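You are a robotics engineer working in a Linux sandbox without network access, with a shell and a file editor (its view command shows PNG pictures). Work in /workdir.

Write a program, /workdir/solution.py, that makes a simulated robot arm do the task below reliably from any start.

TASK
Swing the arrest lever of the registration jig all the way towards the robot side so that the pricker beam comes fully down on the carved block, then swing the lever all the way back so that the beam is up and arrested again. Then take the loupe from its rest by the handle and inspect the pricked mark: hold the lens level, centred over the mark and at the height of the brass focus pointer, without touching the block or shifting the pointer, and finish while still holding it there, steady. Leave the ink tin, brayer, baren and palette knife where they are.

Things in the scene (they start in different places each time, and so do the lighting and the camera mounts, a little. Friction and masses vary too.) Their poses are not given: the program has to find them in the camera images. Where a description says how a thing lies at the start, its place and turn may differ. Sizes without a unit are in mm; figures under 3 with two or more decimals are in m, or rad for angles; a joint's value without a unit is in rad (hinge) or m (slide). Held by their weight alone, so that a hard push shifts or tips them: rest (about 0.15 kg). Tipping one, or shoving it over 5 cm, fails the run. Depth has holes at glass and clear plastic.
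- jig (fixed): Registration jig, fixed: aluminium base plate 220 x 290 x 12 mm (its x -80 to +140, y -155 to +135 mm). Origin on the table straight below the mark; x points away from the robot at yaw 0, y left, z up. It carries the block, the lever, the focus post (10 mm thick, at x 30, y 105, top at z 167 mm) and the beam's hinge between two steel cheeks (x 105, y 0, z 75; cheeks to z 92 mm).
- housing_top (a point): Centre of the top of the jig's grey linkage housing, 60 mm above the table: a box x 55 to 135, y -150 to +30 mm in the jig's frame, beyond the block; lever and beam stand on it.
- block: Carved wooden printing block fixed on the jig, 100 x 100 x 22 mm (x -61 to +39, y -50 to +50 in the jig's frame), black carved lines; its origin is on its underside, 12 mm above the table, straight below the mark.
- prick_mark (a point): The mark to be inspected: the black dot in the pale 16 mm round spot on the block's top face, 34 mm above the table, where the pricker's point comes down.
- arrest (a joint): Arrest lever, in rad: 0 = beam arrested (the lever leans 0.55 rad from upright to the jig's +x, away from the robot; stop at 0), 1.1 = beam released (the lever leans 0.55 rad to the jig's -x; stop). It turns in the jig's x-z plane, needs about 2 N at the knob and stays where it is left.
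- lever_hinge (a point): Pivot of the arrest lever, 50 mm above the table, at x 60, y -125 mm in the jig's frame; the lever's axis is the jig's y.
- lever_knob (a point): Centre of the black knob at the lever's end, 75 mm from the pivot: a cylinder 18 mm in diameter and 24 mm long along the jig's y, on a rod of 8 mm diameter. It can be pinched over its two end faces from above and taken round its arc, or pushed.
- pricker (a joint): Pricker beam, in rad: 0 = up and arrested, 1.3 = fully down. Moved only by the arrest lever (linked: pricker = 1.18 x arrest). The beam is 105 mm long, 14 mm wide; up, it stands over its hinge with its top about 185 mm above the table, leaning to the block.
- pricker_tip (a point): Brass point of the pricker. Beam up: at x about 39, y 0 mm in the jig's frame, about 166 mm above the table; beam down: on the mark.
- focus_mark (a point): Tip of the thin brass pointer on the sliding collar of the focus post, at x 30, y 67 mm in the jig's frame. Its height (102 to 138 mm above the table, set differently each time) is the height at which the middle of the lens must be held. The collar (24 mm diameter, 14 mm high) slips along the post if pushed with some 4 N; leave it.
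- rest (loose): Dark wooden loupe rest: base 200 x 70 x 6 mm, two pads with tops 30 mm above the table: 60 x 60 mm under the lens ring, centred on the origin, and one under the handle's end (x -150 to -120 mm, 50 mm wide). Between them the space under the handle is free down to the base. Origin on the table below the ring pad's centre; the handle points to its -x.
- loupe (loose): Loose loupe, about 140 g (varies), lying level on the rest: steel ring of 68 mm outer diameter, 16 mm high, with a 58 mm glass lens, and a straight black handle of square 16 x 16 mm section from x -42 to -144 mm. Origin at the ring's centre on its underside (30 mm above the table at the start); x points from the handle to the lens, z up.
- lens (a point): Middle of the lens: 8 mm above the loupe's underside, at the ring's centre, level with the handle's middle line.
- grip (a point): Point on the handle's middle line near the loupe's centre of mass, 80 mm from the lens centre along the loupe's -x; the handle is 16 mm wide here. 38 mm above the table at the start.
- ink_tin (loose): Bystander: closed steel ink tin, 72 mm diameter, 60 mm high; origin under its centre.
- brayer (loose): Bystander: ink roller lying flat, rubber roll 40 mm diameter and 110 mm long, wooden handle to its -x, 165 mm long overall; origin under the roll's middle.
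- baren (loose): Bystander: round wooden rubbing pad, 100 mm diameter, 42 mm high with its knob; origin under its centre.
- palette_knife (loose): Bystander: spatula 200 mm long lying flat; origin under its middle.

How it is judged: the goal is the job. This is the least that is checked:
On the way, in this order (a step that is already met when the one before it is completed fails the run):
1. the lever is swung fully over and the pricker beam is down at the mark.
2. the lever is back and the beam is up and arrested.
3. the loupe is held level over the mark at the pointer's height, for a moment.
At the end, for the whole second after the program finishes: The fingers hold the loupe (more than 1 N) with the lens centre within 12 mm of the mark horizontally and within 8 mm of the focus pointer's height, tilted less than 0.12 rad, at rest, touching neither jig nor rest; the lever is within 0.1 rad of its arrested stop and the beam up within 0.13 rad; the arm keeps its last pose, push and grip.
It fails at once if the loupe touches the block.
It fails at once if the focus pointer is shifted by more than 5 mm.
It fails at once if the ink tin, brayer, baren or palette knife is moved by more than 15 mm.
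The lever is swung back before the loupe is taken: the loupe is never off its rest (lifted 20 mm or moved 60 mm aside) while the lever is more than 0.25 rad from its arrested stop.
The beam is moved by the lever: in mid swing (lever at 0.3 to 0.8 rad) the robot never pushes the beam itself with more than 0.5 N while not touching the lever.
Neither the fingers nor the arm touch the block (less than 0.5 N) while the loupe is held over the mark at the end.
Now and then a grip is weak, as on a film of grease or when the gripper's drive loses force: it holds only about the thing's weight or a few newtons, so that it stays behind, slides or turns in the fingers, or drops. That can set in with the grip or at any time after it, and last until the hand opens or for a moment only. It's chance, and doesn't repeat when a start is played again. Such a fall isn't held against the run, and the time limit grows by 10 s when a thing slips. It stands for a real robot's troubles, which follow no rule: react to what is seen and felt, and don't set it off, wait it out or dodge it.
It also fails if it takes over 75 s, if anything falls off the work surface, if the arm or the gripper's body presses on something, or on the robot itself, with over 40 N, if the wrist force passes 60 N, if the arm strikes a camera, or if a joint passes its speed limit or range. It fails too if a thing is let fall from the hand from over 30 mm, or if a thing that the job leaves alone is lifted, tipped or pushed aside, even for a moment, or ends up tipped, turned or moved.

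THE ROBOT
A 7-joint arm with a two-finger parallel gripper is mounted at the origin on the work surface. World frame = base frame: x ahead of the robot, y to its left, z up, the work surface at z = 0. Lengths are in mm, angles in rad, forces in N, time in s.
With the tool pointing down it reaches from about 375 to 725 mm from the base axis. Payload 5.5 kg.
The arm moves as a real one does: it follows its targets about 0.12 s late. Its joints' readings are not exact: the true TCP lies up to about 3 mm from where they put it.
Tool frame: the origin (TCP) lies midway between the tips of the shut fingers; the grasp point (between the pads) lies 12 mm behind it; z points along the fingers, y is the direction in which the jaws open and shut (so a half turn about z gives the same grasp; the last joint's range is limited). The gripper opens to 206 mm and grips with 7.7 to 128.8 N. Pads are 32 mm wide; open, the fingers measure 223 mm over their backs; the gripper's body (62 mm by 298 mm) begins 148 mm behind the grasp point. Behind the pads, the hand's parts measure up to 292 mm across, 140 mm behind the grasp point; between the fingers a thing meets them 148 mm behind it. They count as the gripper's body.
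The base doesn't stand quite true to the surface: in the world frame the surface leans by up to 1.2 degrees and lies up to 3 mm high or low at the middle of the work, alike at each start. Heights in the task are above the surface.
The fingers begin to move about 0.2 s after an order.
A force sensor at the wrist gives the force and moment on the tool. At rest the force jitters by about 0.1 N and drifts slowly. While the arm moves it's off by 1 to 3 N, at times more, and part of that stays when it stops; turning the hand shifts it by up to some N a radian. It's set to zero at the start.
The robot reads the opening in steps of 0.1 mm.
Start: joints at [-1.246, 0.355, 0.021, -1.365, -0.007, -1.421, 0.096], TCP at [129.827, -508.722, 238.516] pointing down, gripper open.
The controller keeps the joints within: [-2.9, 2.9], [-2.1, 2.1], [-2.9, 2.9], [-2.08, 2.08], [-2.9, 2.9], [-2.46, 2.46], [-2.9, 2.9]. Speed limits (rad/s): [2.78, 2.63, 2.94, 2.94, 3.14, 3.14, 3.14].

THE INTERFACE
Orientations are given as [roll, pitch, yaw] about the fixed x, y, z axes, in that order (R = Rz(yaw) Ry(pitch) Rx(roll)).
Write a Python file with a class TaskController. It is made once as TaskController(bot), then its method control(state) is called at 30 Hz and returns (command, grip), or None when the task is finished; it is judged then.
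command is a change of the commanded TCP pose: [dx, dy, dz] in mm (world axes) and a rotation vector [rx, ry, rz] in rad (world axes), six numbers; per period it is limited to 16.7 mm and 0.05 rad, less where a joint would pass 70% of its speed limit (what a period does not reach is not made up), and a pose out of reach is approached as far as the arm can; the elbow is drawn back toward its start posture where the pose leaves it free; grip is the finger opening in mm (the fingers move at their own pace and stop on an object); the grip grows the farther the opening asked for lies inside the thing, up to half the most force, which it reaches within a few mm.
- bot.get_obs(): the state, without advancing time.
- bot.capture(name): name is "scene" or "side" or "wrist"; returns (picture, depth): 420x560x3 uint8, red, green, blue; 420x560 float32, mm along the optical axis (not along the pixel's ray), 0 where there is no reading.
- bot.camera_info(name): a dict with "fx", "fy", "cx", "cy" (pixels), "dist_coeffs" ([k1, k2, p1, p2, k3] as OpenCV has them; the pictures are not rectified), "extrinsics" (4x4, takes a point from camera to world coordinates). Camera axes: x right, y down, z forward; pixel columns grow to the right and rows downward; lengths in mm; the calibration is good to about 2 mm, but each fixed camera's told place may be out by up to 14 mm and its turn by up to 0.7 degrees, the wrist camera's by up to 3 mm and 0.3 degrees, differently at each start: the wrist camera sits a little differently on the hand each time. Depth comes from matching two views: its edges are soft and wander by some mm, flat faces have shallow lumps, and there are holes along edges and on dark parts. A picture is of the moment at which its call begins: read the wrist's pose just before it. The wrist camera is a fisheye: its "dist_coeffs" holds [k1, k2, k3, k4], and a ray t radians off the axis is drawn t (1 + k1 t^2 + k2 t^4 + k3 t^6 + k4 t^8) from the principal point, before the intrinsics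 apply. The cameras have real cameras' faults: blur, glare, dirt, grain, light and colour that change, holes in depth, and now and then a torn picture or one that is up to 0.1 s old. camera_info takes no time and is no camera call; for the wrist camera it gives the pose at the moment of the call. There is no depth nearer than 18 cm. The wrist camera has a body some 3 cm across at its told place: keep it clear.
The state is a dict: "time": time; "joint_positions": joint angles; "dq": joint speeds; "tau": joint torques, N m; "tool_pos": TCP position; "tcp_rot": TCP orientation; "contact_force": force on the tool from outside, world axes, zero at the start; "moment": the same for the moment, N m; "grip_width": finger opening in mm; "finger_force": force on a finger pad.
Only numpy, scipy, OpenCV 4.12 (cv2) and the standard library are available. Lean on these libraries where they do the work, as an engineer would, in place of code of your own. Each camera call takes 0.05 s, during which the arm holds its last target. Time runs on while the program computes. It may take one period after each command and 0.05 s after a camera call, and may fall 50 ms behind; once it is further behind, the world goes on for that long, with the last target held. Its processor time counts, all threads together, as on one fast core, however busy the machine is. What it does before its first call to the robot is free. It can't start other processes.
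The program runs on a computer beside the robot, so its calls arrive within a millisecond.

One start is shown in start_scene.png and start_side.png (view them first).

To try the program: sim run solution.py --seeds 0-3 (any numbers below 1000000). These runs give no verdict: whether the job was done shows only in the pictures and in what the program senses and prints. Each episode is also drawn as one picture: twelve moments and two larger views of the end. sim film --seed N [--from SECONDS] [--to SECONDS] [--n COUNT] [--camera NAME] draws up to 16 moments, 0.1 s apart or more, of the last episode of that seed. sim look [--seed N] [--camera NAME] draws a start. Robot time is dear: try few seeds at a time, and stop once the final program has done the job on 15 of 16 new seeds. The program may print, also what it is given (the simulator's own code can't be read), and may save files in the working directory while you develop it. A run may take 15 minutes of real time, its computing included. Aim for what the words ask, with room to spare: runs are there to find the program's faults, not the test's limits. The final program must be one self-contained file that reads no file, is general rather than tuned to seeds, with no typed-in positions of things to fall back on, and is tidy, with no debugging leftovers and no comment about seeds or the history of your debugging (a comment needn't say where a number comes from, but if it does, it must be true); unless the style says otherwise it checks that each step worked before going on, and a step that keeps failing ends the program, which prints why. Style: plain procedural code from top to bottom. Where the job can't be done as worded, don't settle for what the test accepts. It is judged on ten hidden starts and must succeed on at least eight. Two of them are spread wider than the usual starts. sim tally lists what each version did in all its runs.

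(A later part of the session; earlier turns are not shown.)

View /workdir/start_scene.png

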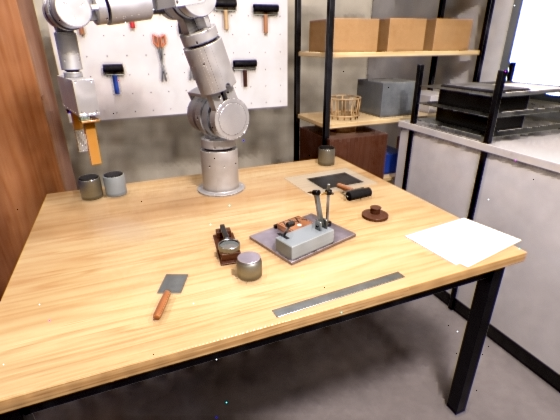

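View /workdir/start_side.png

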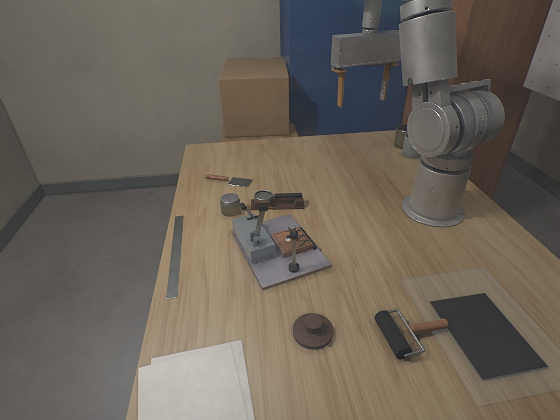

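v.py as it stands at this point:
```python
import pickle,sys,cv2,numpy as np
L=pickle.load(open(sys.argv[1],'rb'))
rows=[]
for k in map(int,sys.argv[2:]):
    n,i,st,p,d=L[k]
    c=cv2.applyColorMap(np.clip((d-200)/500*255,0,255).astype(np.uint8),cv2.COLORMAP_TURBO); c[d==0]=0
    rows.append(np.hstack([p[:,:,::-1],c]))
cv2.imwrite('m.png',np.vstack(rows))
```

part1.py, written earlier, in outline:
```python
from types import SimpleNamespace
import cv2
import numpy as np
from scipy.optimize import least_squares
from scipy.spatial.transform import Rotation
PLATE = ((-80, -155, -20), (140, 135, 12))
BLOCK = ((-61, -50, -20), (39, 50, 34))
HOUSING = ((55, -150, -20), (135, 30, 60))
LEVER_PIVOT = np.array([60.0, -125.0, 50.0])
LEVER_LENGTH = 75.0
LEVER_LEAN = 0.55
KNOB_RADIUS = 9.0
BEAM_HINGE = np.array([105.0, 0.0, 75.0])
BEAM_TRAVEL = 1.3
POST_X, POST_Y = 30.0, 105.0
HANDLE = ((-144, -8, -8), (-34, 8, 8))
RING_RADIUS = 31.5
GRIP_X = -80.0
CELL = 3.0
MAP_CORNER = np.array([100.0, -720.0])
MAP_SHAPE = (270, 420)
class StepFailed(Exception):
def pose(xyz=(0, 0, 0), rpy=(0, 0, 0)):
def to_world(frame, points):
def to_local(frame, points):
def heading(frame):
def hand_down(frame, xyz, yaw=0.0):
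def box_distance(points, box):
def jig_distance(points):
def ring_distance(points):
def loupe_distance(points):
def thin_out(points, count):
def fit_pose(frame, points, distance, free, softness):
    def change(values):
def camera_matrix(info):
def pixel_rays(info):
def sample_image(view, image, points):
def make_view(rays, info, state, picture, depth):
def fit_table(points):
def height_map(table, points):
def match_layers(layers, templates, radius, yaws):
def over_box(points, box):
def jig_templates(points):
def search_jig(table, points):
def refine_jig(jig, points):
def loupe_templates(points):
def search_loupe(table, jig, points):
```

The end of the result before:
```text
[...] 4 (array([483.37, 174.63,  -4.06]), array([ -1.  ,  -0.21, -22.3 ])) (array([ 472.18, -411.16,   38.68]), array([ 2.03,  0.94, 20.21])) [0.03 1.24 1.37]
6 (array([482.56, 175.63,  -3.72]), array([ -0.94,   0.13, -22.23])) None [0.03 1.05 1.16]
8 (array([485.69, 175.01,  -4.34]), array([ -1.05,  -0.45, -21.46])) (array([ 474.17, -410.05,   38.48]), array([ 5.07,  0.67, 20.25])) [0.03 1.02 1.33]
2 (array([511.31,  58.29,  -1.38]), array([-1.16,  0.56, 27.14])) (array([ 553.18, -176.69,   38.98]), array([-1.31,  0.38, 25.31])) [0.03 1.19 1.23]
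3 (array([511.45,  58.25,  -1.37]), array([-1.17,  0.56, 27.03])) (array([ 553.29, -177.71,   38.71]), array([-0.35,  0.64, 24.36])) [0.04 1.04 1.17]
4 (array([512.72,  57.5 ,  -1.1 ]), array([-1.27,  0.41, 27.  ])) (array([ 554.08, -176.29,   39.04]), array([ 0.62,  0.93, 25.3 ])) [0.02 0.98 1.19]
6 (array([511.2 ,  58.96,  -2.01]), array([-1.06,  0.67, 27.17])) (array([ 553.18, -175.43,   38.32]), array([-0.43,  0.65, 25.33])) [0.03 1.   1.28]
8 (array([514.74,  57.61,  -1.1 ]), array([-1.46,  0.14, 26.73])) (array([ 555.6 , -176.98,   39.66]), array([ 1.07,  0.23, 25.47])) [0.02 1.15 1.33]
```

```bash
cd /workdir; cat > part2.py <<'E'


def beam_angle(jig, points):
    """Angle of the pricker beam, 0 when up; NaN if it is not seen."""
    x, y, z = (to_local(jig, points) - BEAM_HINGE).T
    on_beam = (np.abs(y) < 6) & (np.abs(np.hypot(x, z) - 72) < 25) & (z > -9) & (x < 10)
    if on_beam.sum() < 20:
        return np.nan
    return BEAM_TRAVEL - np.median(np.arctan2(z[on_beam], -x[on_beam]))


# ---------------------------------------------------------------- moving

def hand_pose(robot):
    return pose(robot.state["tool_pos"], robot.state["tcp_rot"])


def pose_change(start, end):
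    return np.r_[end[:3, 3] - start[:3, 3], Rotation.from_matrix(end[:3, :3] @ start[:3, :3].T).as_rotvec()]


def command(robot, target):
    """Spend one period moving the commanded pose to the target."""
    change = pose_change(robot.target, target)
    robot.target = target
    yield change, robot.grip


def wait(robot, seconds):
    for _ in range(round(seconds * 30)):
        yield np.zeros(6), robot.grip


def path(start, goal, speed, turn_rate):
    """A pose per period from start to goal, easing in and out and curving around the base."""
    change = pose_change(start, goal)
    seconds = max(1.57 * np.linalg.norm(change[:3]) / speed, 1.57 * np.linalg.norm(change[3:]) / turn_rate, 0.5)
    ends = np.array([(np.hypot(x, y), np.arctan2(y, x), z) for x, y, z in (start[:3, 3], goal[:3, 3])])
    for share in (1 - np.cos(np.linspace(0, np.pi, round(seconds * 30) + 1)[1:])) / 2:
        radius, azimuth, z = ends[0] + share * (ends[1] - ends[0])
        target = pose((radius * np.cos(azimuth), radius * np.sin(azimuth), z))
        target[:3, :3] = Rotation.from_rotvec(share * change[3:]).as_matrix() @ start[:3, :3]
        yield target


def move(robot, goal, speed=300.0, turn_rate=1.2):
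    for target in path(robot.target, goal, speed, turn_rate):
        yield from command(robot, target)


def go(robot, goal, speed=300.0):
    yield from move(robot, goal, speed)
    yield from wait(robot, 0.4)
    print("  go", round(robot.state["time"],2), pose_change(goal, hand_pose(robot))*[1,1,1,100,100,100], robot.state["joint_positions"])


def look(robot):
    info = robot.bot.camera_info("wrist")
    state = robot.bot.get_obs()
    picture, depth = robot.bot.capture("wrist")
    return make_view(robot.rays, info, state, picture, depth)


def knob_place(angle):
    lean = LEVER_LEAN - angle
    return LEVER_PIVOT + LEVER_LENGTH * np.array([np.sin(lean), 0, np.cos(lean)])


FORK_GAP = 36.0


def fork_pose(jig, angle, shift=0.0, lift=0.0):
    return hand_down(jig, knob_place(angle) + (shift, 0, lift - 6), np.pi / 2)


def swing_lever(robot, jig, start, end):
    way = np.sign(start - end)
    slack = way * (FORK_GAP / 2 - KNOB_RADIUS)
    zero = robot.state["contact_force"]
    shares = (1 - np.cos(np.linspace(0, np.pi, 55))) / 2
    for share in shares:
        yield from command(robot, fork_pose(jig, start + (end - start) * 0.9 * share, slack * min(1, 4 * share)))
    for beyond in np.arange(-7, 10, 0.4):
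        push = -way * (robot.state["contact_force"] - zero) @ jig[:3, 0]
        print("   ", round(beyond,1), to_local(jig, robot.state["tool_pos"]), round(push,1), round(robot.state["finger_force"],1), robot.state["grip_width"]) if round(beyond/.4+.5)%2 or push>6 else 0
        if push > 9:
            break
        yield from command(robot, fork_pose(jig, end, slack + way * beyond))
    yield from go(robot, fork_pose(jig, end))
    print("beam", beam_angle(jig, look(robot).points))


def job(robot):
    np.set_printoptions(precision=2, suppress=True, linewidth=150)
    clouds = []
    for azimuth in (-0.6, 0.05):
        yield from go(robot, hand_down(pose(rpy=(0, 0, azimuth)), (440, 0, 300)), 450)
        clouds.append(look(robot).points)
    points = np.vstack(clouds)
    table = fit_table(points)
    jig = search_jig(table, points)
    loupe = search_loupe(table, jig, points)
    print(jig[:3, 3], heading(jig), loupe[:3, 3], heading(loupe), robot.bot.get_obs()["time"])
    views = []
    for x in (-80, 5, 90):
        yield from go(robot, hand_down(jig, (x, 65, 215)))
        views.append(look(robot))
        jig = refine_jig(jig, views[-1].points)
        print(jig[:3, 3], heading(jig), beam_angle(jig, views[-1].points))
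    robot.grip = FORK_GAP
    yield from go(robot, fork_pose(jig, 0, lift=110))
    jig = refine_jig(jig, look(robot).points)
    print(jig[:3, 3], heading(jig))
    yield from go(robot, fork_pose(jig, 0), 150)
    print("beam", beam_angle(jig, look(robot).points))
    yield from swing_lever(robot, jig, 0, 1.1)
    yield from swing_lever(robot, jig, 1.1, 0)
    yield from move(robot, fork_pose(jig, 0, lift=100))
    robot.grip = 70
    yield from go(robot, hand_down(loupe, (GRIP_X, 0, 70)))
    loupe = refine_loupe(loupe, look(robot).points, (0, 1, 2, 5))
    print(loupe[:3, 3], heading(loupe))
    loupe = table @ pose(to_local(table, loupe[:3, 3]), (0, 0, heading(loupe)))
    yield from go(robot, hand_down(loupe, (GRIP_X, 0, -12)), 120)
    v = look(robot)
    robot.grip = 0
    yield from wait(robot, 1.0)
    print(robot.state)
    def inhand():
        v = look(robot)
        L = refine_loupe(v.hand @ pose((80, 0, -12), (np.pi, 0, 0)), v.points)
        H = np.linalg.inv(v.hand @ pose((80, 0, -12), (np.pi, 0, 0))) @ L
        print("inhand", H[:3, 3], Rotation.from_matrix(H[:3, :3]).as_euler("xyz") * 100, robot.state["grip_width"], robot.state["finger_force"], robot.state["contact_force"], robot.state["moment"])
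    inhand()
    yield from go(robot, hand_down(loupe, (GRIP_X, 0, 70)), 120)
    inhand()
    yield from go(robot, hand_down(jig, (GRIP_X - 15, -150, 108)), 250)
    inhand()
    yield from go(robot, hand_down(jig, (GRIP_X, 0, 108)), 200)
    for _ in range(3):
        inhand()
        yield from wait(robot, 0.5)


class TaskController:
    def __init__(self, bot):
        rays = pixel_rays(bot.camera_info("wrist"))
        self.robot = SimpleNamespace(bot=bot, rays=rays, state=bot.get_obs())
        self.robot.target = hand_pose(self.robot)
        self.robot.grip = 206.0
        self.steps = job(self.robot)

    def control(self, state):
        self.robot.state = state
        try:
            return next(self.steps, None)
        except StepFailed as failure:
            print("Giving up:", failure)
            return None
E
cat > logger.py <<'E'


import pickle as _pk, glob as _gl, traceback as _tb
_TC = TaskController
class _Bot:
    def __init__(s, b): s.b = b; s.caps = []
    def get_obs(s): return s.b.get_obs()
    def camera_info(s, n): return s.b.camera_info(n)
    def capture(s, n):
        i = s.b.camera_info(n); st = s.b.get_obs(); p, d = s.b.capture(n); s.caps.append((n, i, st, p, d)); return p, d
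class TaskController:
    def __init__(s, bot):
        s.b = _Bot(bot); s.c = _TC(s.b); s.tr = []
    def control(s, st):
        try: r = s.c.control(st)
        except Exception: print(_tb.format_exc()); r = None
        s.tr.append((st, s.c.robot.target, s.c.robot.grip))
        if r is None:
            f = 'd/r%03d.pkl' % len(_gl.glob('d/r*.pkl')); print('log', f)
            _pk.dump((s.b.caps, s.tr), open(f, 'wb'))
        return r
E
cat part1.py part2.py logger.py > dev.py; sim run dev.py --seeds 0
```

```text
seed 0: ran (34.91 s, 1.29 s of it while the program computed)
  peaks (forces smoothed over 0.04 s; joint_speed as a share of its limit): {'wrist_N': 22.36, 'joint_speed': 0.44}
  printed:
      go 1.63 [-2.3  -1.19  0.44 -0.17  0.02 -0.39] [-0.67  0.11  0.2  -1.51 -0.02 -1.52  0.13]
      go 3.05 [-2.16 -2.33  0.86 -0.03  0.06 -0.61] [-0.14  0.08  0.34 -1.54 -0.03 -1.52  0.15]
    [482.81 175.05  -4.06] -0.21005245496927882 [ 470.27 -409.24   38.77] 0.18600108238679539 4.3917
      go 6.12 [ 1.52 -3.07  0.58 -0.33 -0.33 -0.28] [ 0.43  0.24  0.28 -1.6  -0.08 -1.32  0.94]
    [485.08 176.28  -3.69] -0.2143996819911108 nan
      go 7.08 [ 0.51 -2.18 -1.18 -0.3  -0.01 -0.1 ] [ 0.39  0.4   0.22 -1.37 -0.1  -1.39  0.83]
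    [483.18 175.02  -3.91] -0.2225941220540006 -0.12216124613166435
      go 8.03 [-0.6  -0.14  0.88  0.03 -0.1   0.15] [ 0.32  0.55  0.23 -1.12 -0.13 -1.48  0.74]
    [485.15 174.11  -3.83] -0.21973707847998158 -0.06766095851320131
      go 10.54 [-2.27 -1.93 -0.41 -0.03  0.37 -0.15] [-0.01  0.38  0.24 -1.38 -0.1  -1.39 -1.12]
    [484.7  171.36  -4.24] -0.22177795380579643
      go 12.16 [-1.81 -0.67 -0.22  0.05  0.22  0.01] [ 0.07  0.48  0.11 -1.55 -0.07 -1.12 -1.15]
    beam -0.08444336185975487
        -7.0 [  19.62 -125.42  112.44] 0.4 0.5 36.015
        -6.2 [  19.36 -125.32  112.17] -0.9 0.0 36.015
        -5.4 [  20.18 -124.76  111.38] 0.5 0.0 36.015
        -4.6 [  19.24 -124.98  110.29] 0.0 0.9 36.015
        -3.8 [  17.83 -125.29  109.5 ] 0.7 0.5 36.015
        -3.0 [  16.84 -125.34  109.07] 0.9 0.5 36.015
        -2.2 [  16.12 -125.33  108.79] 1.4 0.6 36.015
        -1.4 [  15.35 -125.34  108.47] 1.4 0.6 36.015
        -0.6 [  14.36 -125.37  108.04] 1.3 0.6 36.015
        0.2 [  13.54 -125.35  107.62] 6.2 2.9 36.015
        1.0 [  13.51 -125.39  107.52] 7.2 3.5 36.015
        1.4 [  13.48 -125.33  107.57] 9.4 4.6 36.015
      go 15.64 [-0.28 -0.49  0.42  0.1  -0.03 -0.01] [ 0.22  0.37 -0.03 -1.73  0.   -1.04 -1.16]
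    beam 1.2374705748658028
        -7.0 [ 100.44 -125.41  112.41] 2.1 0.8 36.015
        -6.2 [ 100.84 -125.45  112.09] 1.3 0.5 36.015
        -5.4 [ 100.43 -125.75  110.94] 1.2 0.0 36.015
        -4.6 [ 100.53 -125.97  109.48] 1.2 0.0 36.015
        -3.8 [ 100.79 -126.21  108.25] 1.7 0.4 36.015
        -3.0 [ 101.05 -126.27  107.58] 2.7 0.8 36.015
        -2.2 [ 102.17 -126.15  107.51] 3.7 1.6 36.015
        -1.4 [ 103.67 -125.91  107.65] 4.1 1.7 36.015
        -0.6 [ 105.32 -125.62  107.89] 3.9 1.8 36.015
        0.2 [ 106.88 -125.34  108.07] 4.1 1.8 36.015
        1.0 [ 108.29 -125.13  108.16] 4.6 1.9 36.015
        1.8 [ 109.57 -124.93  108.17] 4.7 2.0 36.015
        2.6 [ 110.17 -124.88  108.11] 8.0 3.9 36.015
        3.0 [ 110.2  -124.89  108.06] 9.2 4.4 36.015
      go 19.26 [-0.16 -0.77  0.35  0.01  0.02  0.1 ] [ 0.14  0.51  0.   -1.51 -0.01 -1.12 -1.2 ]
    beam -0.08316863834961485
      go 22.81 [ 0.23  1.03 -1.75  0.31  0.13  0.09] [-0.64  0.6  -0.15 -1.38  0.08 -1.17 -0.99]
    [ 470.7  -408.77   39.09] 0.18749845287947503
      go 24.32 [-0.46  0.03 -1.41  0.2   0.13  0.01] [-0.68  0.66 -0.09 -1.51  0.06 -0.97 -0.97]
    {'time': 25.375, 'joint_positions': array([-0.7 ,  0.65, -0.06, -1.52,  0.04, -0.97, -0.96]), 'dq': array([-0.01, -0.01,  0.02, -0.01, -0.02,  0.  ,  0.01]), 'tau': array([ -17.35, -117.71,    5.93,   14.29,   -6.86,    4.79,    0.52]), 'tool_pos': array([ 392.13, -424.17,   27.68]), 'tcp_rot': array([3.13, 0.  , 0.19]), 'contact_force': array([-4.91, -2.61, -0.88]), 'moment': array([-0.1 ,  0.14,  0.04]), 'finger_force': 64.39624428749084, 'grip_width': 15.729}
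    inhand [ 0.48 -0.14 -0.34] [ 0.51  0.44 -1.01] 15.729 64.39624428749084 [-4.91 -2.61 -0.88] [-0.1   0.14  0.04]
      go 26.89 [ 0.78 -1.01  0.48 -0.04 -0.16 -0.  ] [-0.72  0.55 -0.02 -1.43  0.01 -1.15 -0.93]
    inhand [ 0.6  -0.07 -0.34] [ 0.73  0.44 -1.06] 15.729 64.39733862876892 [-4.89 -3.   -1.94] [-0.13  0.23  0.03]
      go 30.31 [-0.27 -1.79  0.75 -0.16 -0.16 -0.12] [ 0.37  0.16 -0.12 -2.03  0.01 -0.95  0.47]
    inhand [ 0.66  0.03 -0.28] [0.95 0.47 2.92] 15.729 64.3967878818512 [-3.79 -1.28 -1.33] [-0.03  0.19  0.03]
      go 31.96 [-0.15 -0.27  0.47 -0.04 -0.11 -0.  ] [ 0.57  0.32 -0.03 -1.82  0.   -1.01  0.77]
    inhand [ 0.58 -0.23 -0.23] [ 0.79  0.45 -4.1 ] 15.729 64.39613699913025 [-4.04 -1.44 -1.59] [-0.06  0.19  0.02]
    inhand [ 0.56  0.02 -0.3 ] [ 0.43  0.49 -3.52] 15.729 64.39597249031067 [-4.04 -1.08 -1.64] [-0.03  0.19  0.03]
    inhand [ 0.6  -0.1  -0.28] [ 0.44  0.45 -3.26] 15.729 64.39655184745789 [-4.39 -1.36 -1.34] [-0.02  0.19  0.04]
    log d/r000.pkl
seed 0 drawn, picture: /workdir/pics/film_4_0.png
1 run
```

View /workdir/pics/film_4_0.png

```bash
cd /workdir; cat > v.py <<'E'
import pickle,sys,cv2,numpy as np
L=pickle.load(open(sys.argv[1],'rb'))[0]
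print(len(L))
rows=[]
for k in map(int,sys.argv[2:]):
    n,i,st,p,d=L[k]
    c=cv2.applyColorMap(np.clip((d-200)/300*255,0,255).astype(np.uint8),cv2.COLORMAP_TURBO); c[d==0]=0
    rows.append(cv2.resize(np.vstack([p[60:280,170:390,::-1],c[60:280,170:390]]),None,fx=2,fy=2,interpolation=cv2.INTER_CUBIC))
while len(rows)%4: rows.append(rows[0]*0)
cv2.imwrite('m.png',np.vstack([np.hstack(rows[i:i+4]) for i in range(0,len(rows),4)]))
E
python3 v.py d/r000.pkl 2 3 4 7 9 11 13 15
python3 - <<'E'
import pickle,numpy as np
np.set_printoptions(precision=1,suppress=True)
tr=pickle.load(open('/workdir/d/r000.pkl','rb'))[1]
for st,T,g in tr:
    if np.linalg.norm(st['contact_force'])>10 or st['time']>32: print(round(st['time'],2),st['contact_force'],st['tool_pos']-T[:3,3],st['finger_force'])
E
```

View /workdir/m.png

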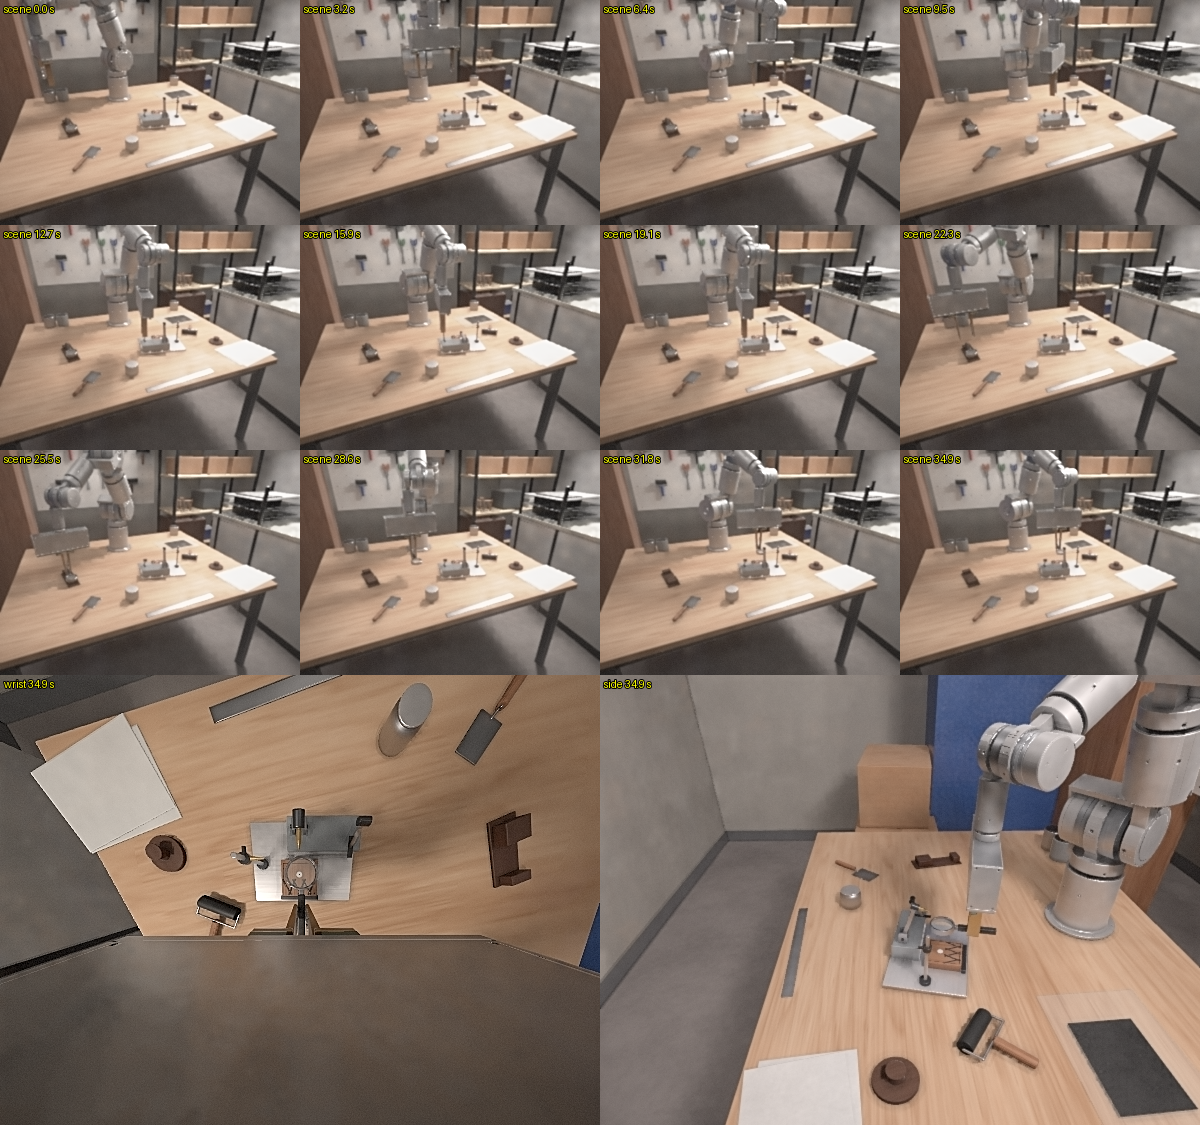

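```text
17
12.71 [ 5.2 -8.   7.5] [ 9.9 -2.2 -3.8] 3.8097015023231506
12.78 [ 3.8 -7.4  5.9] [11.8 -2.6 -2.9] 3.376102074980736
12.81 [ 5.1 -7.9  9.3] [12.6 -2.8 -2.4] 4.1817015409469604
12.84 [ 4.8 -8.9 10.3] [12.6 -2.7 -1.8] 4.2278337478637695
12.88 [ 2.8 -8.4  6.6] [12.3 -2.7 -1.4] 2.952022925019264
14.64 [ 2.7 -8.2  5.2] [ 1.8 -0.8 -0.3] 2.9040896147489548
14.74 [ 5.7 -9.7 -1.4] [ 2.4 -0.9 -0.4] 4.649941474199295
14.78 [  8.1 -10.6  -6.5] [ 2.1 -0.8 -0.3] 5.821862518787384
14.81 [ 10.1 -10.5  -9.2] [ 1.5 -0.7 -0.3] 6.813298612833023
14.84 [ 10.8 -10.7  -9.7] [ 0.8 -0.5 -0.3] 7.313310652971268
14.88 [ 11.2 -10.3 -10.1] [ 0.  -0.4 -0.3] 7.275170087814331
14.91 [ 13.3  -9.5 -12.4] [-1.  -0.2 -0.3] 8.348032236099243
14.94 [ 15.   -8.6 -13.8] [-2.   0.  -0.3] 9.069938063621521
14.97 [ 13.7  -8.2 -16.1] [-3.   0.2 -0.2] 8.461238443851471
15.01 [ 2.2 -9.6 -6.5] [-3.8  0.5 -0.1] 3.122345209121704
16.23 [-9.9 -2.1  7. ] [-9.   1.6 -1.8] 4.433794766664505
16.29 [-10.9  -0.9   7.1] [-11.3   1.2  -1.8] 4.14619043469429
16.32 [-11.1  -2.6   7.4] [-11.1   0.7  -1.7] 4.004470556974411
16.36 [-10.2  -4.6   6.2] [-10.7   0.3  -1.7] 3.5478267073631287
16.39 [-10.   -5.9   5.5] [-10.2   0.   -1.5] 3.1319546699523926
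16.43 [-9.2 -6.6  4.9] [-9.6 -0.1 -1.4] 2.806587964296341
16.46 [-8.2 -7.   4.7] [-9.2 -0.1 -1.3] 2.5264788419008255
16.49 [-7.6 -6.8  3.8] [-9.   0.  -1.1] 2.304803431034088
16.52 [-7.7 -7.2  3.7] [-9.   0.2 -0.9] 2.126946821808815
16.56 [-7.7 -8.3  2.9] [-9.1  0.4 -0.8] 1.9347909092903137
16.59 [-7.9 -7.9  2.4] [-9.3  0.8 -0.6] 1.862831488251686
16.62 [-7.7 -7.2  2.7] [-9.4  1.  -0.4] 1.8447059020400047
16.66 [-7.5 -7.2  3.1] [-9.4  1.1 -0.2] 1.7758872359991074
16.69 [-7.9 -7.   2.7] [-9.4  1.3  0.1] 1.6983109340071678
16.73 [-6.9 -6.8  2.4] [-9.2  1.5  0.4] 1.6282430291175842
16.76 [-7.  -6.9  2.5] [-9.   1.6  0.6] 1.568959392607212
17.93 [-6.6 -7.  -3. ] [-4.  -0.3 -0.4] 1.5652787312865257
17.96 [-7.1 -7.2 -3.1] [-3.7 -0.2 -0.4] 1.6222549974918365
17.99 [-7.  -7.1 -3.2] [-3.3 -0.2 -0.3] 1.6661053150892258
18.02 [-6.8 -7.3 -3.3] [-2.8 -0.1 -0.2] 1.7096712067723274
18.06 [-6.8 -7.1 -3.5] [-2.4 -0.1 -0.1] 1.7544963955879211
18.09 [-7.2 -7.3 -3.2] [-1.9 -0.1  0. ] 1.7974325269460678
18.12 [-7.  -7.1 -3.8] [-1.6 -0.   0.1] 1.837317869067192
18.16 [-7.2 -7.2 -4. ] [-1.2  0.   0.2] 1.8774249404668808
18.19 [-7.6 -7.6 -4.2] [-0.9  0.1  0.2] 1.9213217496871948
18.23 [-7.7 -7.8 -4.3] [-0.7  0.1  0.2] 1.968265101313591
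18.26 [-7.8 -7.5 -4.4] [-0.4  0.2  0.2] 2.0195218920707703
18.29 [-8.3 -7.2 -4.5] [-0.2  0.2  0.2] 3.8780584931373596
18.32 [-10.8  -6.1  -2.1] [-0.6  0.3  0.2] 3.873922973871231
18.36 [-12.   -5.6   0.3] [-0.4  0.2  0.1] 4.392027854919434
18.39 [-13.8  -5.7   1.7] [-0.   0.1  0.1] 5.35971075296402
18.43 [-15.   -5.3   2.6] [ 0.6 -0.   0.1] 5.933428108692169
18.46 [-15.9  -5.4   3.3] [ 1.4 -0.2  0. ] 6.431166976690292
18.49 [-15.5  -5.5   4. ] [ 2.4 -0.4  0. ] 6.281093806028366
18.52 [-15.7  -5.6   4. ] [ 3.4 -0.7  0. ] 6.1751689016819
18.56 [-15.8  -5.6   3.9] [ 4.6 -0.9  0. ] 6.209705024957657
18.59 [-11.9  -5.3   6.9] [ 5.7 -1.2 -0. ] 4.470894634723663
32.04 [-3.7 -1.2 -1.4] [ 0.4 -1.   0.6] 64.39589023590088
32.08 [-3.7 -1.4 -1.3] [ 0.6 -1.1  0.6] 64.39641237258911
32.11 [-3.8 -1.3 -1.6] [ 0.7 -1.2  0.6] 64.39661622047424
32.14 [-4.  -1.4 -1.3] [ 0.7 -1.2  0.6] 64.3970239162445
32.17 [-4.1 -1.3 -1.4] [ 0.8 -1.2  0.6] 64.39607262611389
32.21 [-4.  -1.3 -1.4] [ 0.8 -1.3  0.6] 64.39642310142517
32.24 [-3.8 -1.4 -1.5] [ 0.8 -1.3  0.6] 64.39645528793335
32.27 [-4.  -1.4 -1.6] [ 0.7 -1.3  0.5] 64.39658045768738
32.31 [-3.7 -1.4 -1.7] [ 0.6 -1.1  0.5] 64.39648747444153
32.34 [-4.1 -1.3 -1.6] [ 0.5 -1.   0.5] 64.39624428749084
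32.38 [-4.2 -1.2 -1.4] [ 0.4 -0.9  0.5] 64.39657330513
32.41 [-4.1 -0.9 -1.3] [ 0.4 -0.8  0.5] 64.39618349075317
32.44 [-4.1 -1.2 -1.5] [ 0.3 -0.8  0.5] 64.39610123634338
32.48 [-4.1 -1.2 -1.3] [ 0.3 -0.7  0.5] 64.39589381217957
32.51 [-4.  -1.1 -1.6] [ 0.3 -0.7  0.5] 64.39597249031067
32.59 [-4.2 -1.5 -1.4] [ 0.2 -0.6  0.4] 64.39653396606445
32.62 [-4.2 -1.3 -1.6] [ 0.2 -0.5  0.4] 64.39621925354004
32.66 [-3.9 -1.4 -1.6] [ 0.2 -0.5  0.4] 64.39664125442505
32.69 [-4.3 -1.4 -1.3] [ 0.2 -0.5  0.4] 64.39582943916321
32.73 [-4.  -1.3 -1.2] [ 0.1 -0.5  0.4] 64.39481019973755
32.76 [-4.1 -1.3 -1.2] [ 0.1 -0.4  0.4] 64.39737796783447
32.79 [-4.3 -1.4 -1.2] [ 0.1 -0.4  0.4] 64.39660549163818
32.83 [-4.1 -1.4 -1.3] [ 0.1 -0.4  0.4] 64.39727425575256
32.86 [-4.2 -1.2 -1.4] [ 0.1 -0.5  0.4] 64.39608335494995
32.89 [-4.2 -1.4 -1.2] [ 0.1 -0.5  0.4] 64.39656615257263
32.92 [-4.3 -1.4 -1.3] [ 0.1 -0.5  0.4] 64.39617276191711
32.96 [-4.1 -1.4 -1.5] [ 0.1 -0.5  0.4] 64.39630508422852
32.99 [-4.1 -1.4 -1.4] [ 0.1 -0.5  0.4] 64.3957507610321
33.02 [-4.1 -1.3 -1.4] [ 0.1 -0.4  0.4] 64.39649105072021
33.06 [-4.4 -1.4 -1.3] [ 0.1 -0.4  0.4] 64.39655184745789
33.14 [-4.2 -1.3 -1.3] [ 0.1 -0.4  0.4] 64.3963873386383
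33.17 [-4.1 -1.3 -1.4] [ 0.1 -0.4  0.4] 64.39658045768738
33.21 [-4.1 -1.2 -1.3] [ 0.1 -0.4  0.4] 64.39623713493347
33.24 [-4.  -1.3 -1.4] [ 0.1 -0.4  0.4] 64.39648032188416
33.27 [-3.9 -1.3 -1.4] [ 0.1 -0.4  0.4] 64.39696311950684
33.31 [-4.1 -1.2 -1.3] [ 0.  -0.4  0.4] 64.39588665962219
33.34 [-4.1 -1.3 -1.2] [ 0.1 -0.4  0.4] 64.39703822135925
33.38 [-4.1 -1.1 -1.2] [ 0.1 -0.4  0.4] 64.39526796340942
33.41 [-4.  -1.3 -1.4] [ 0.1 -0.4  0.4] 64.39682006835938
33.44 [-4.1 -1.2 -1.2] [ 0.1 -0.4  0.4] 64.39691305160522
33.48 [-4.1 -1.3 -1.3] [ 0.1 -0.4  0.4] 64.39698457717896
33.51 [-4.2 -1.2 -1.1] [ 0.1 -0.4  0.4] 64.39653754234314
33.54 [-4.3 -1.2 -1.3] [ 0.1 -0.4  0.4] 64.39604043960571
33.58 [-4.  -1.1 -1.3] [ 0.1 -0.4  0.4] 64.39671277999878
33.61 [-4.1 -1.3 -1.1] [ 0.1 -0.4  0.4] 64.39616918563843
```

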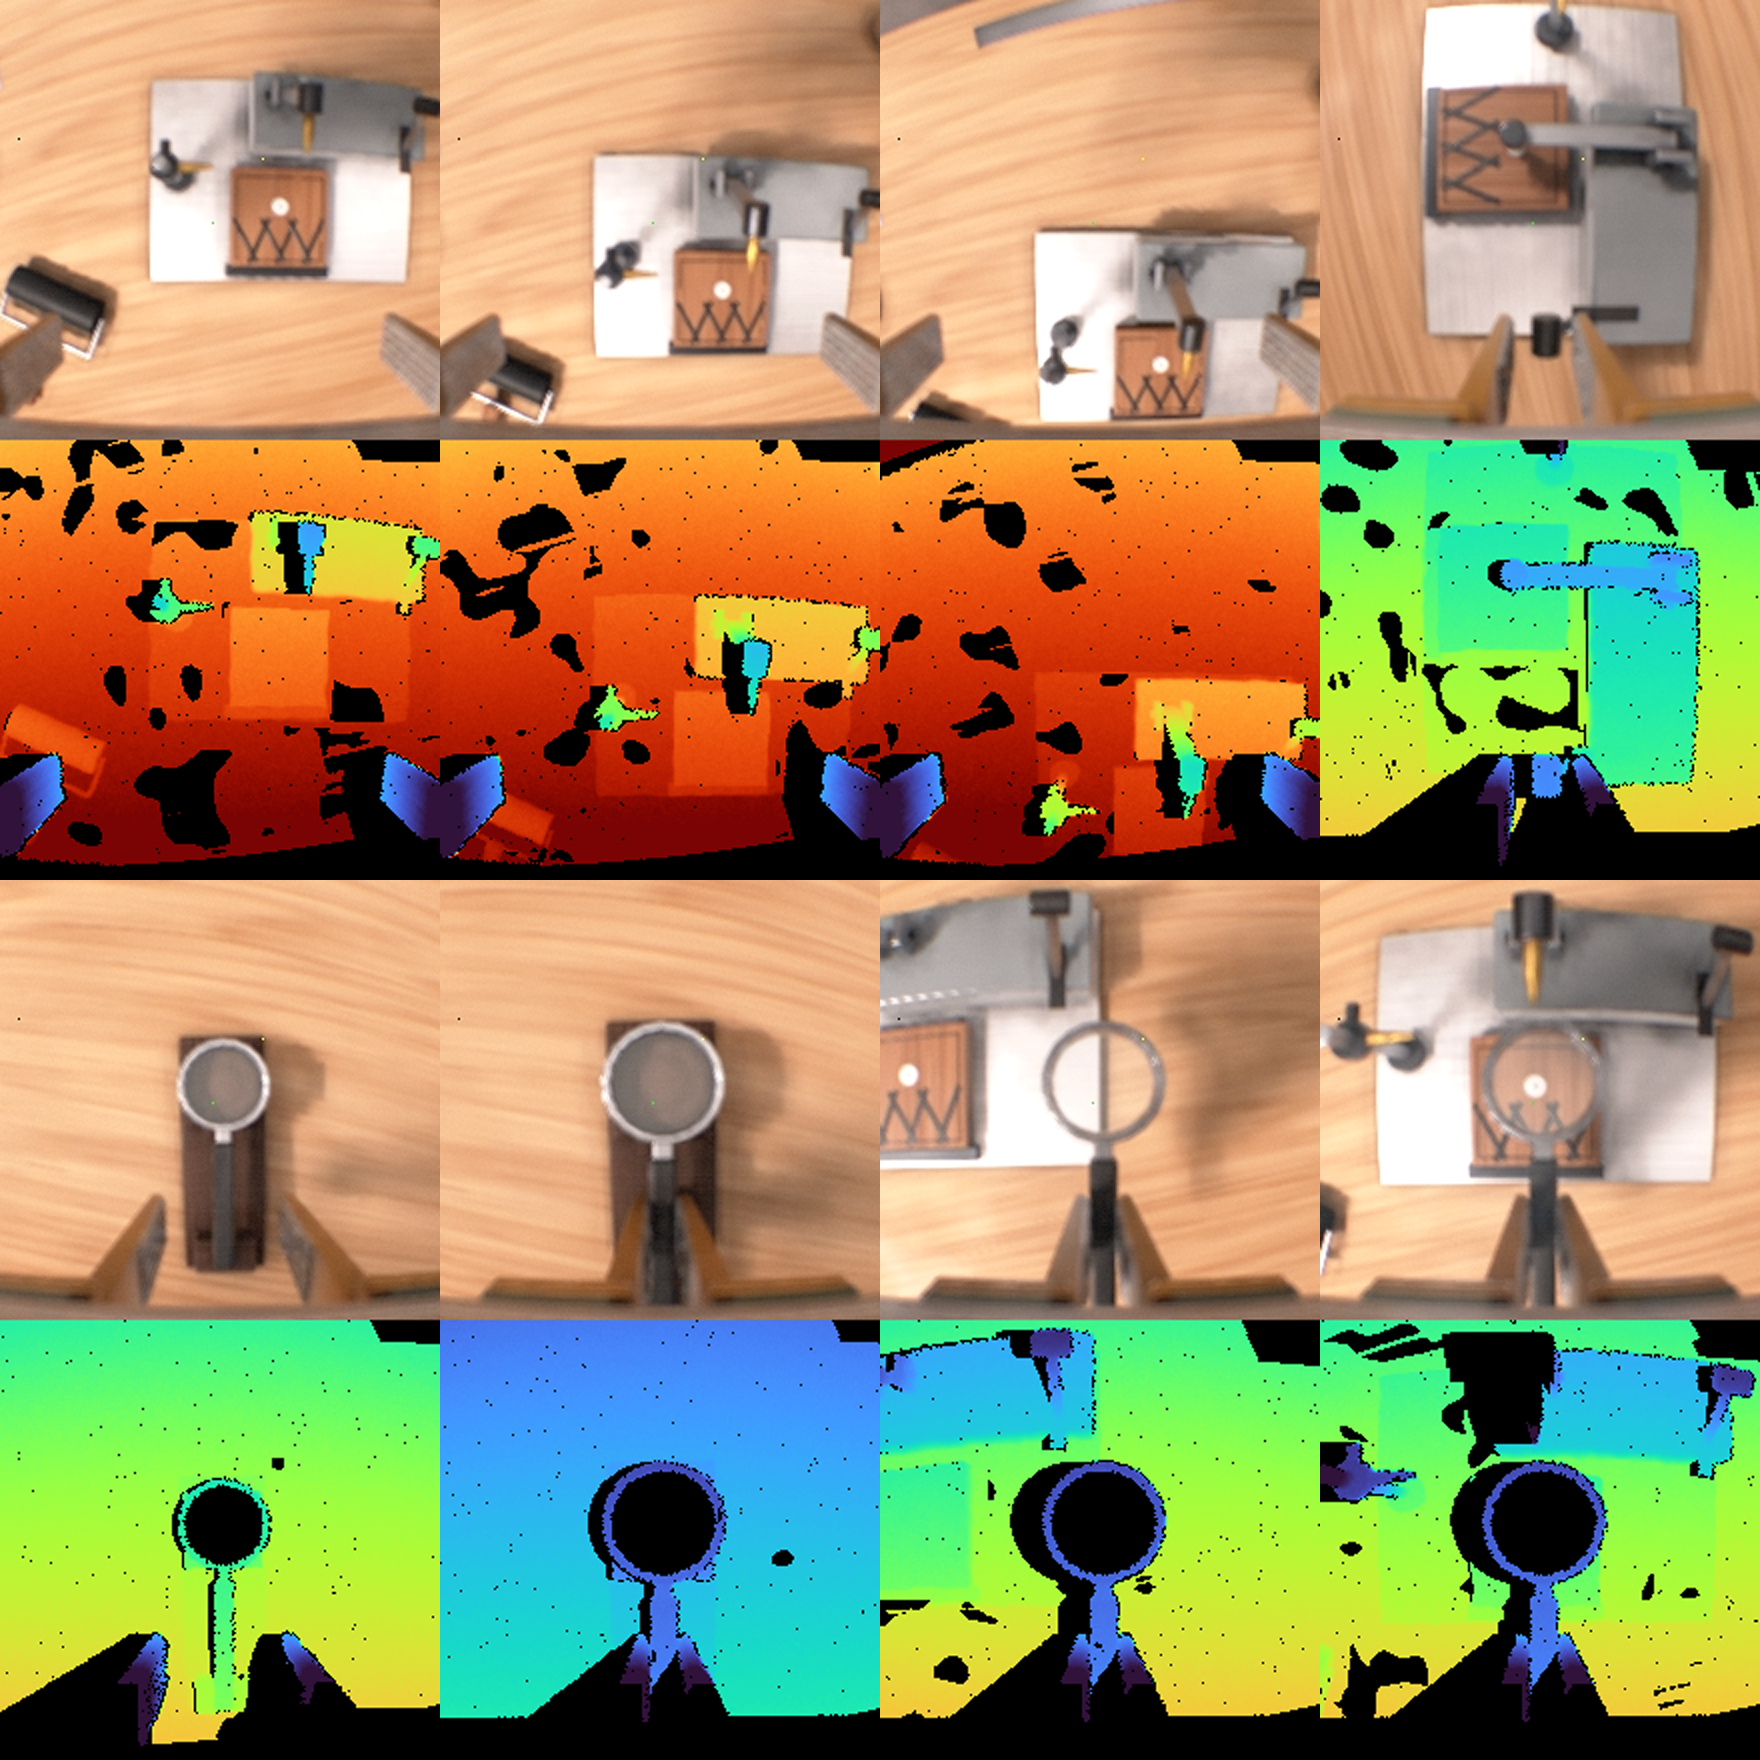

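```bash
cd /workdir; cat > t2.py <<'E'
from part1 import *
import pickle,time,sys
np.set_printoptions(precision=2,suppress=True,linewidth=160)
L=pickle.load(open(sys.argv[1],'rb'))[0]; R=pixel_rays(L[0][1])
V=[make_view(R,*l[1:]) for l in L]
P=np.vstack([v.points for v in V[:2]]); T=fit_table(P); J=search_jig(T,P)
J=refine_jig(J,np.vstack([v.points for v in V[2:5]]))
A=[];b=[]
for v in V[2:5]:
    xs=np.arange(0,60,.5); g=np.dstack(np.meshgrid(xs,np.arange(73,88.),[120.]))
    c=sample_image(v,v.picture.astype(np.float32),to_world(J,g)).mean(0)
    br=(c[:,0]-c[:,2])/(c.sum(1)+20)
    from scipy.ndimage import gaussian_filter1d as gf
    r=-gf(br,4,order=2); k=r.argmax()
    cam=to_local(J,v.info['extrinsics'][:3,3]); s=(cam[0]-xs[k])/(cam[2]-120)
    A.append([1,-s]);b.append(xs[k])
    p=to_local(J,v.points)
    q=p[(abs(p[:,0]-30)<6)&(p[:,1]>70)&(p[:,1]<90)&(p[:,2]>90)&(p[:,2]<150)]
    rr=np.hypot(p[:,0]-30,p[:,1]-105); cl=p[(rr<13)&(rr>7)&(p[:,2]>90)&(p[:,2]<155)]
    print(xs[k],r[k]*1000,cam,len(q),np.percentile(q[:,2],[25,50,75]),'collar',len(cl),np.percentile(cl[:,2],[25,50,75]),np.percentile(p[(rr<5)&(p[:,2]>150),2],[25,50,75]))
print(np.linalg.lstsq(np.array(A),np.array(b),rcond=None)[:2])
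for v in V[2:5]+V[-1:]:
  for z in [34]:
    g=np.dstack(np.meshgrid(np.arange(-20,20.1,.5),np.arange(-20,20.1,.5),[z],indexing='ij'))
    im=sample_image(v,v.picture.astype(np.float32),to_world(J,g))[...,2]
    k=cv2.GaussianBlur(im,(0,0),10); print('mark',np.array(np.unravel_index(k.argmax(),k.shape))*.5-20)
E
python3 t2.py d/r000.pkl
```

```text
31.0 3.002706 [ -4.25  65.22 471.79] 32 [124.96 128.4  131.09] collar 92 [132.88 134.74 135.46] [164.17 166.17 166.97]
29.0 3.2971406 [ 82.62  68.27 470.18] 39 [122.45 128.7  130.11] collar 94 [133.38 134.54 135.17] [159.71 166.4  166.72]
27.5 3.0261092 [165.02  66.73 472.05] 28 [125.03 128.34 130.55] collar 97 [132.4  133.98 135.14] [161.01 165.84 166.79]
(array([30.22,  7.14]), array([0.02]))
mark [0.  1.5]
mark [0.  0.5]
mark [0. 0.]
mark [0.  1.5]
```

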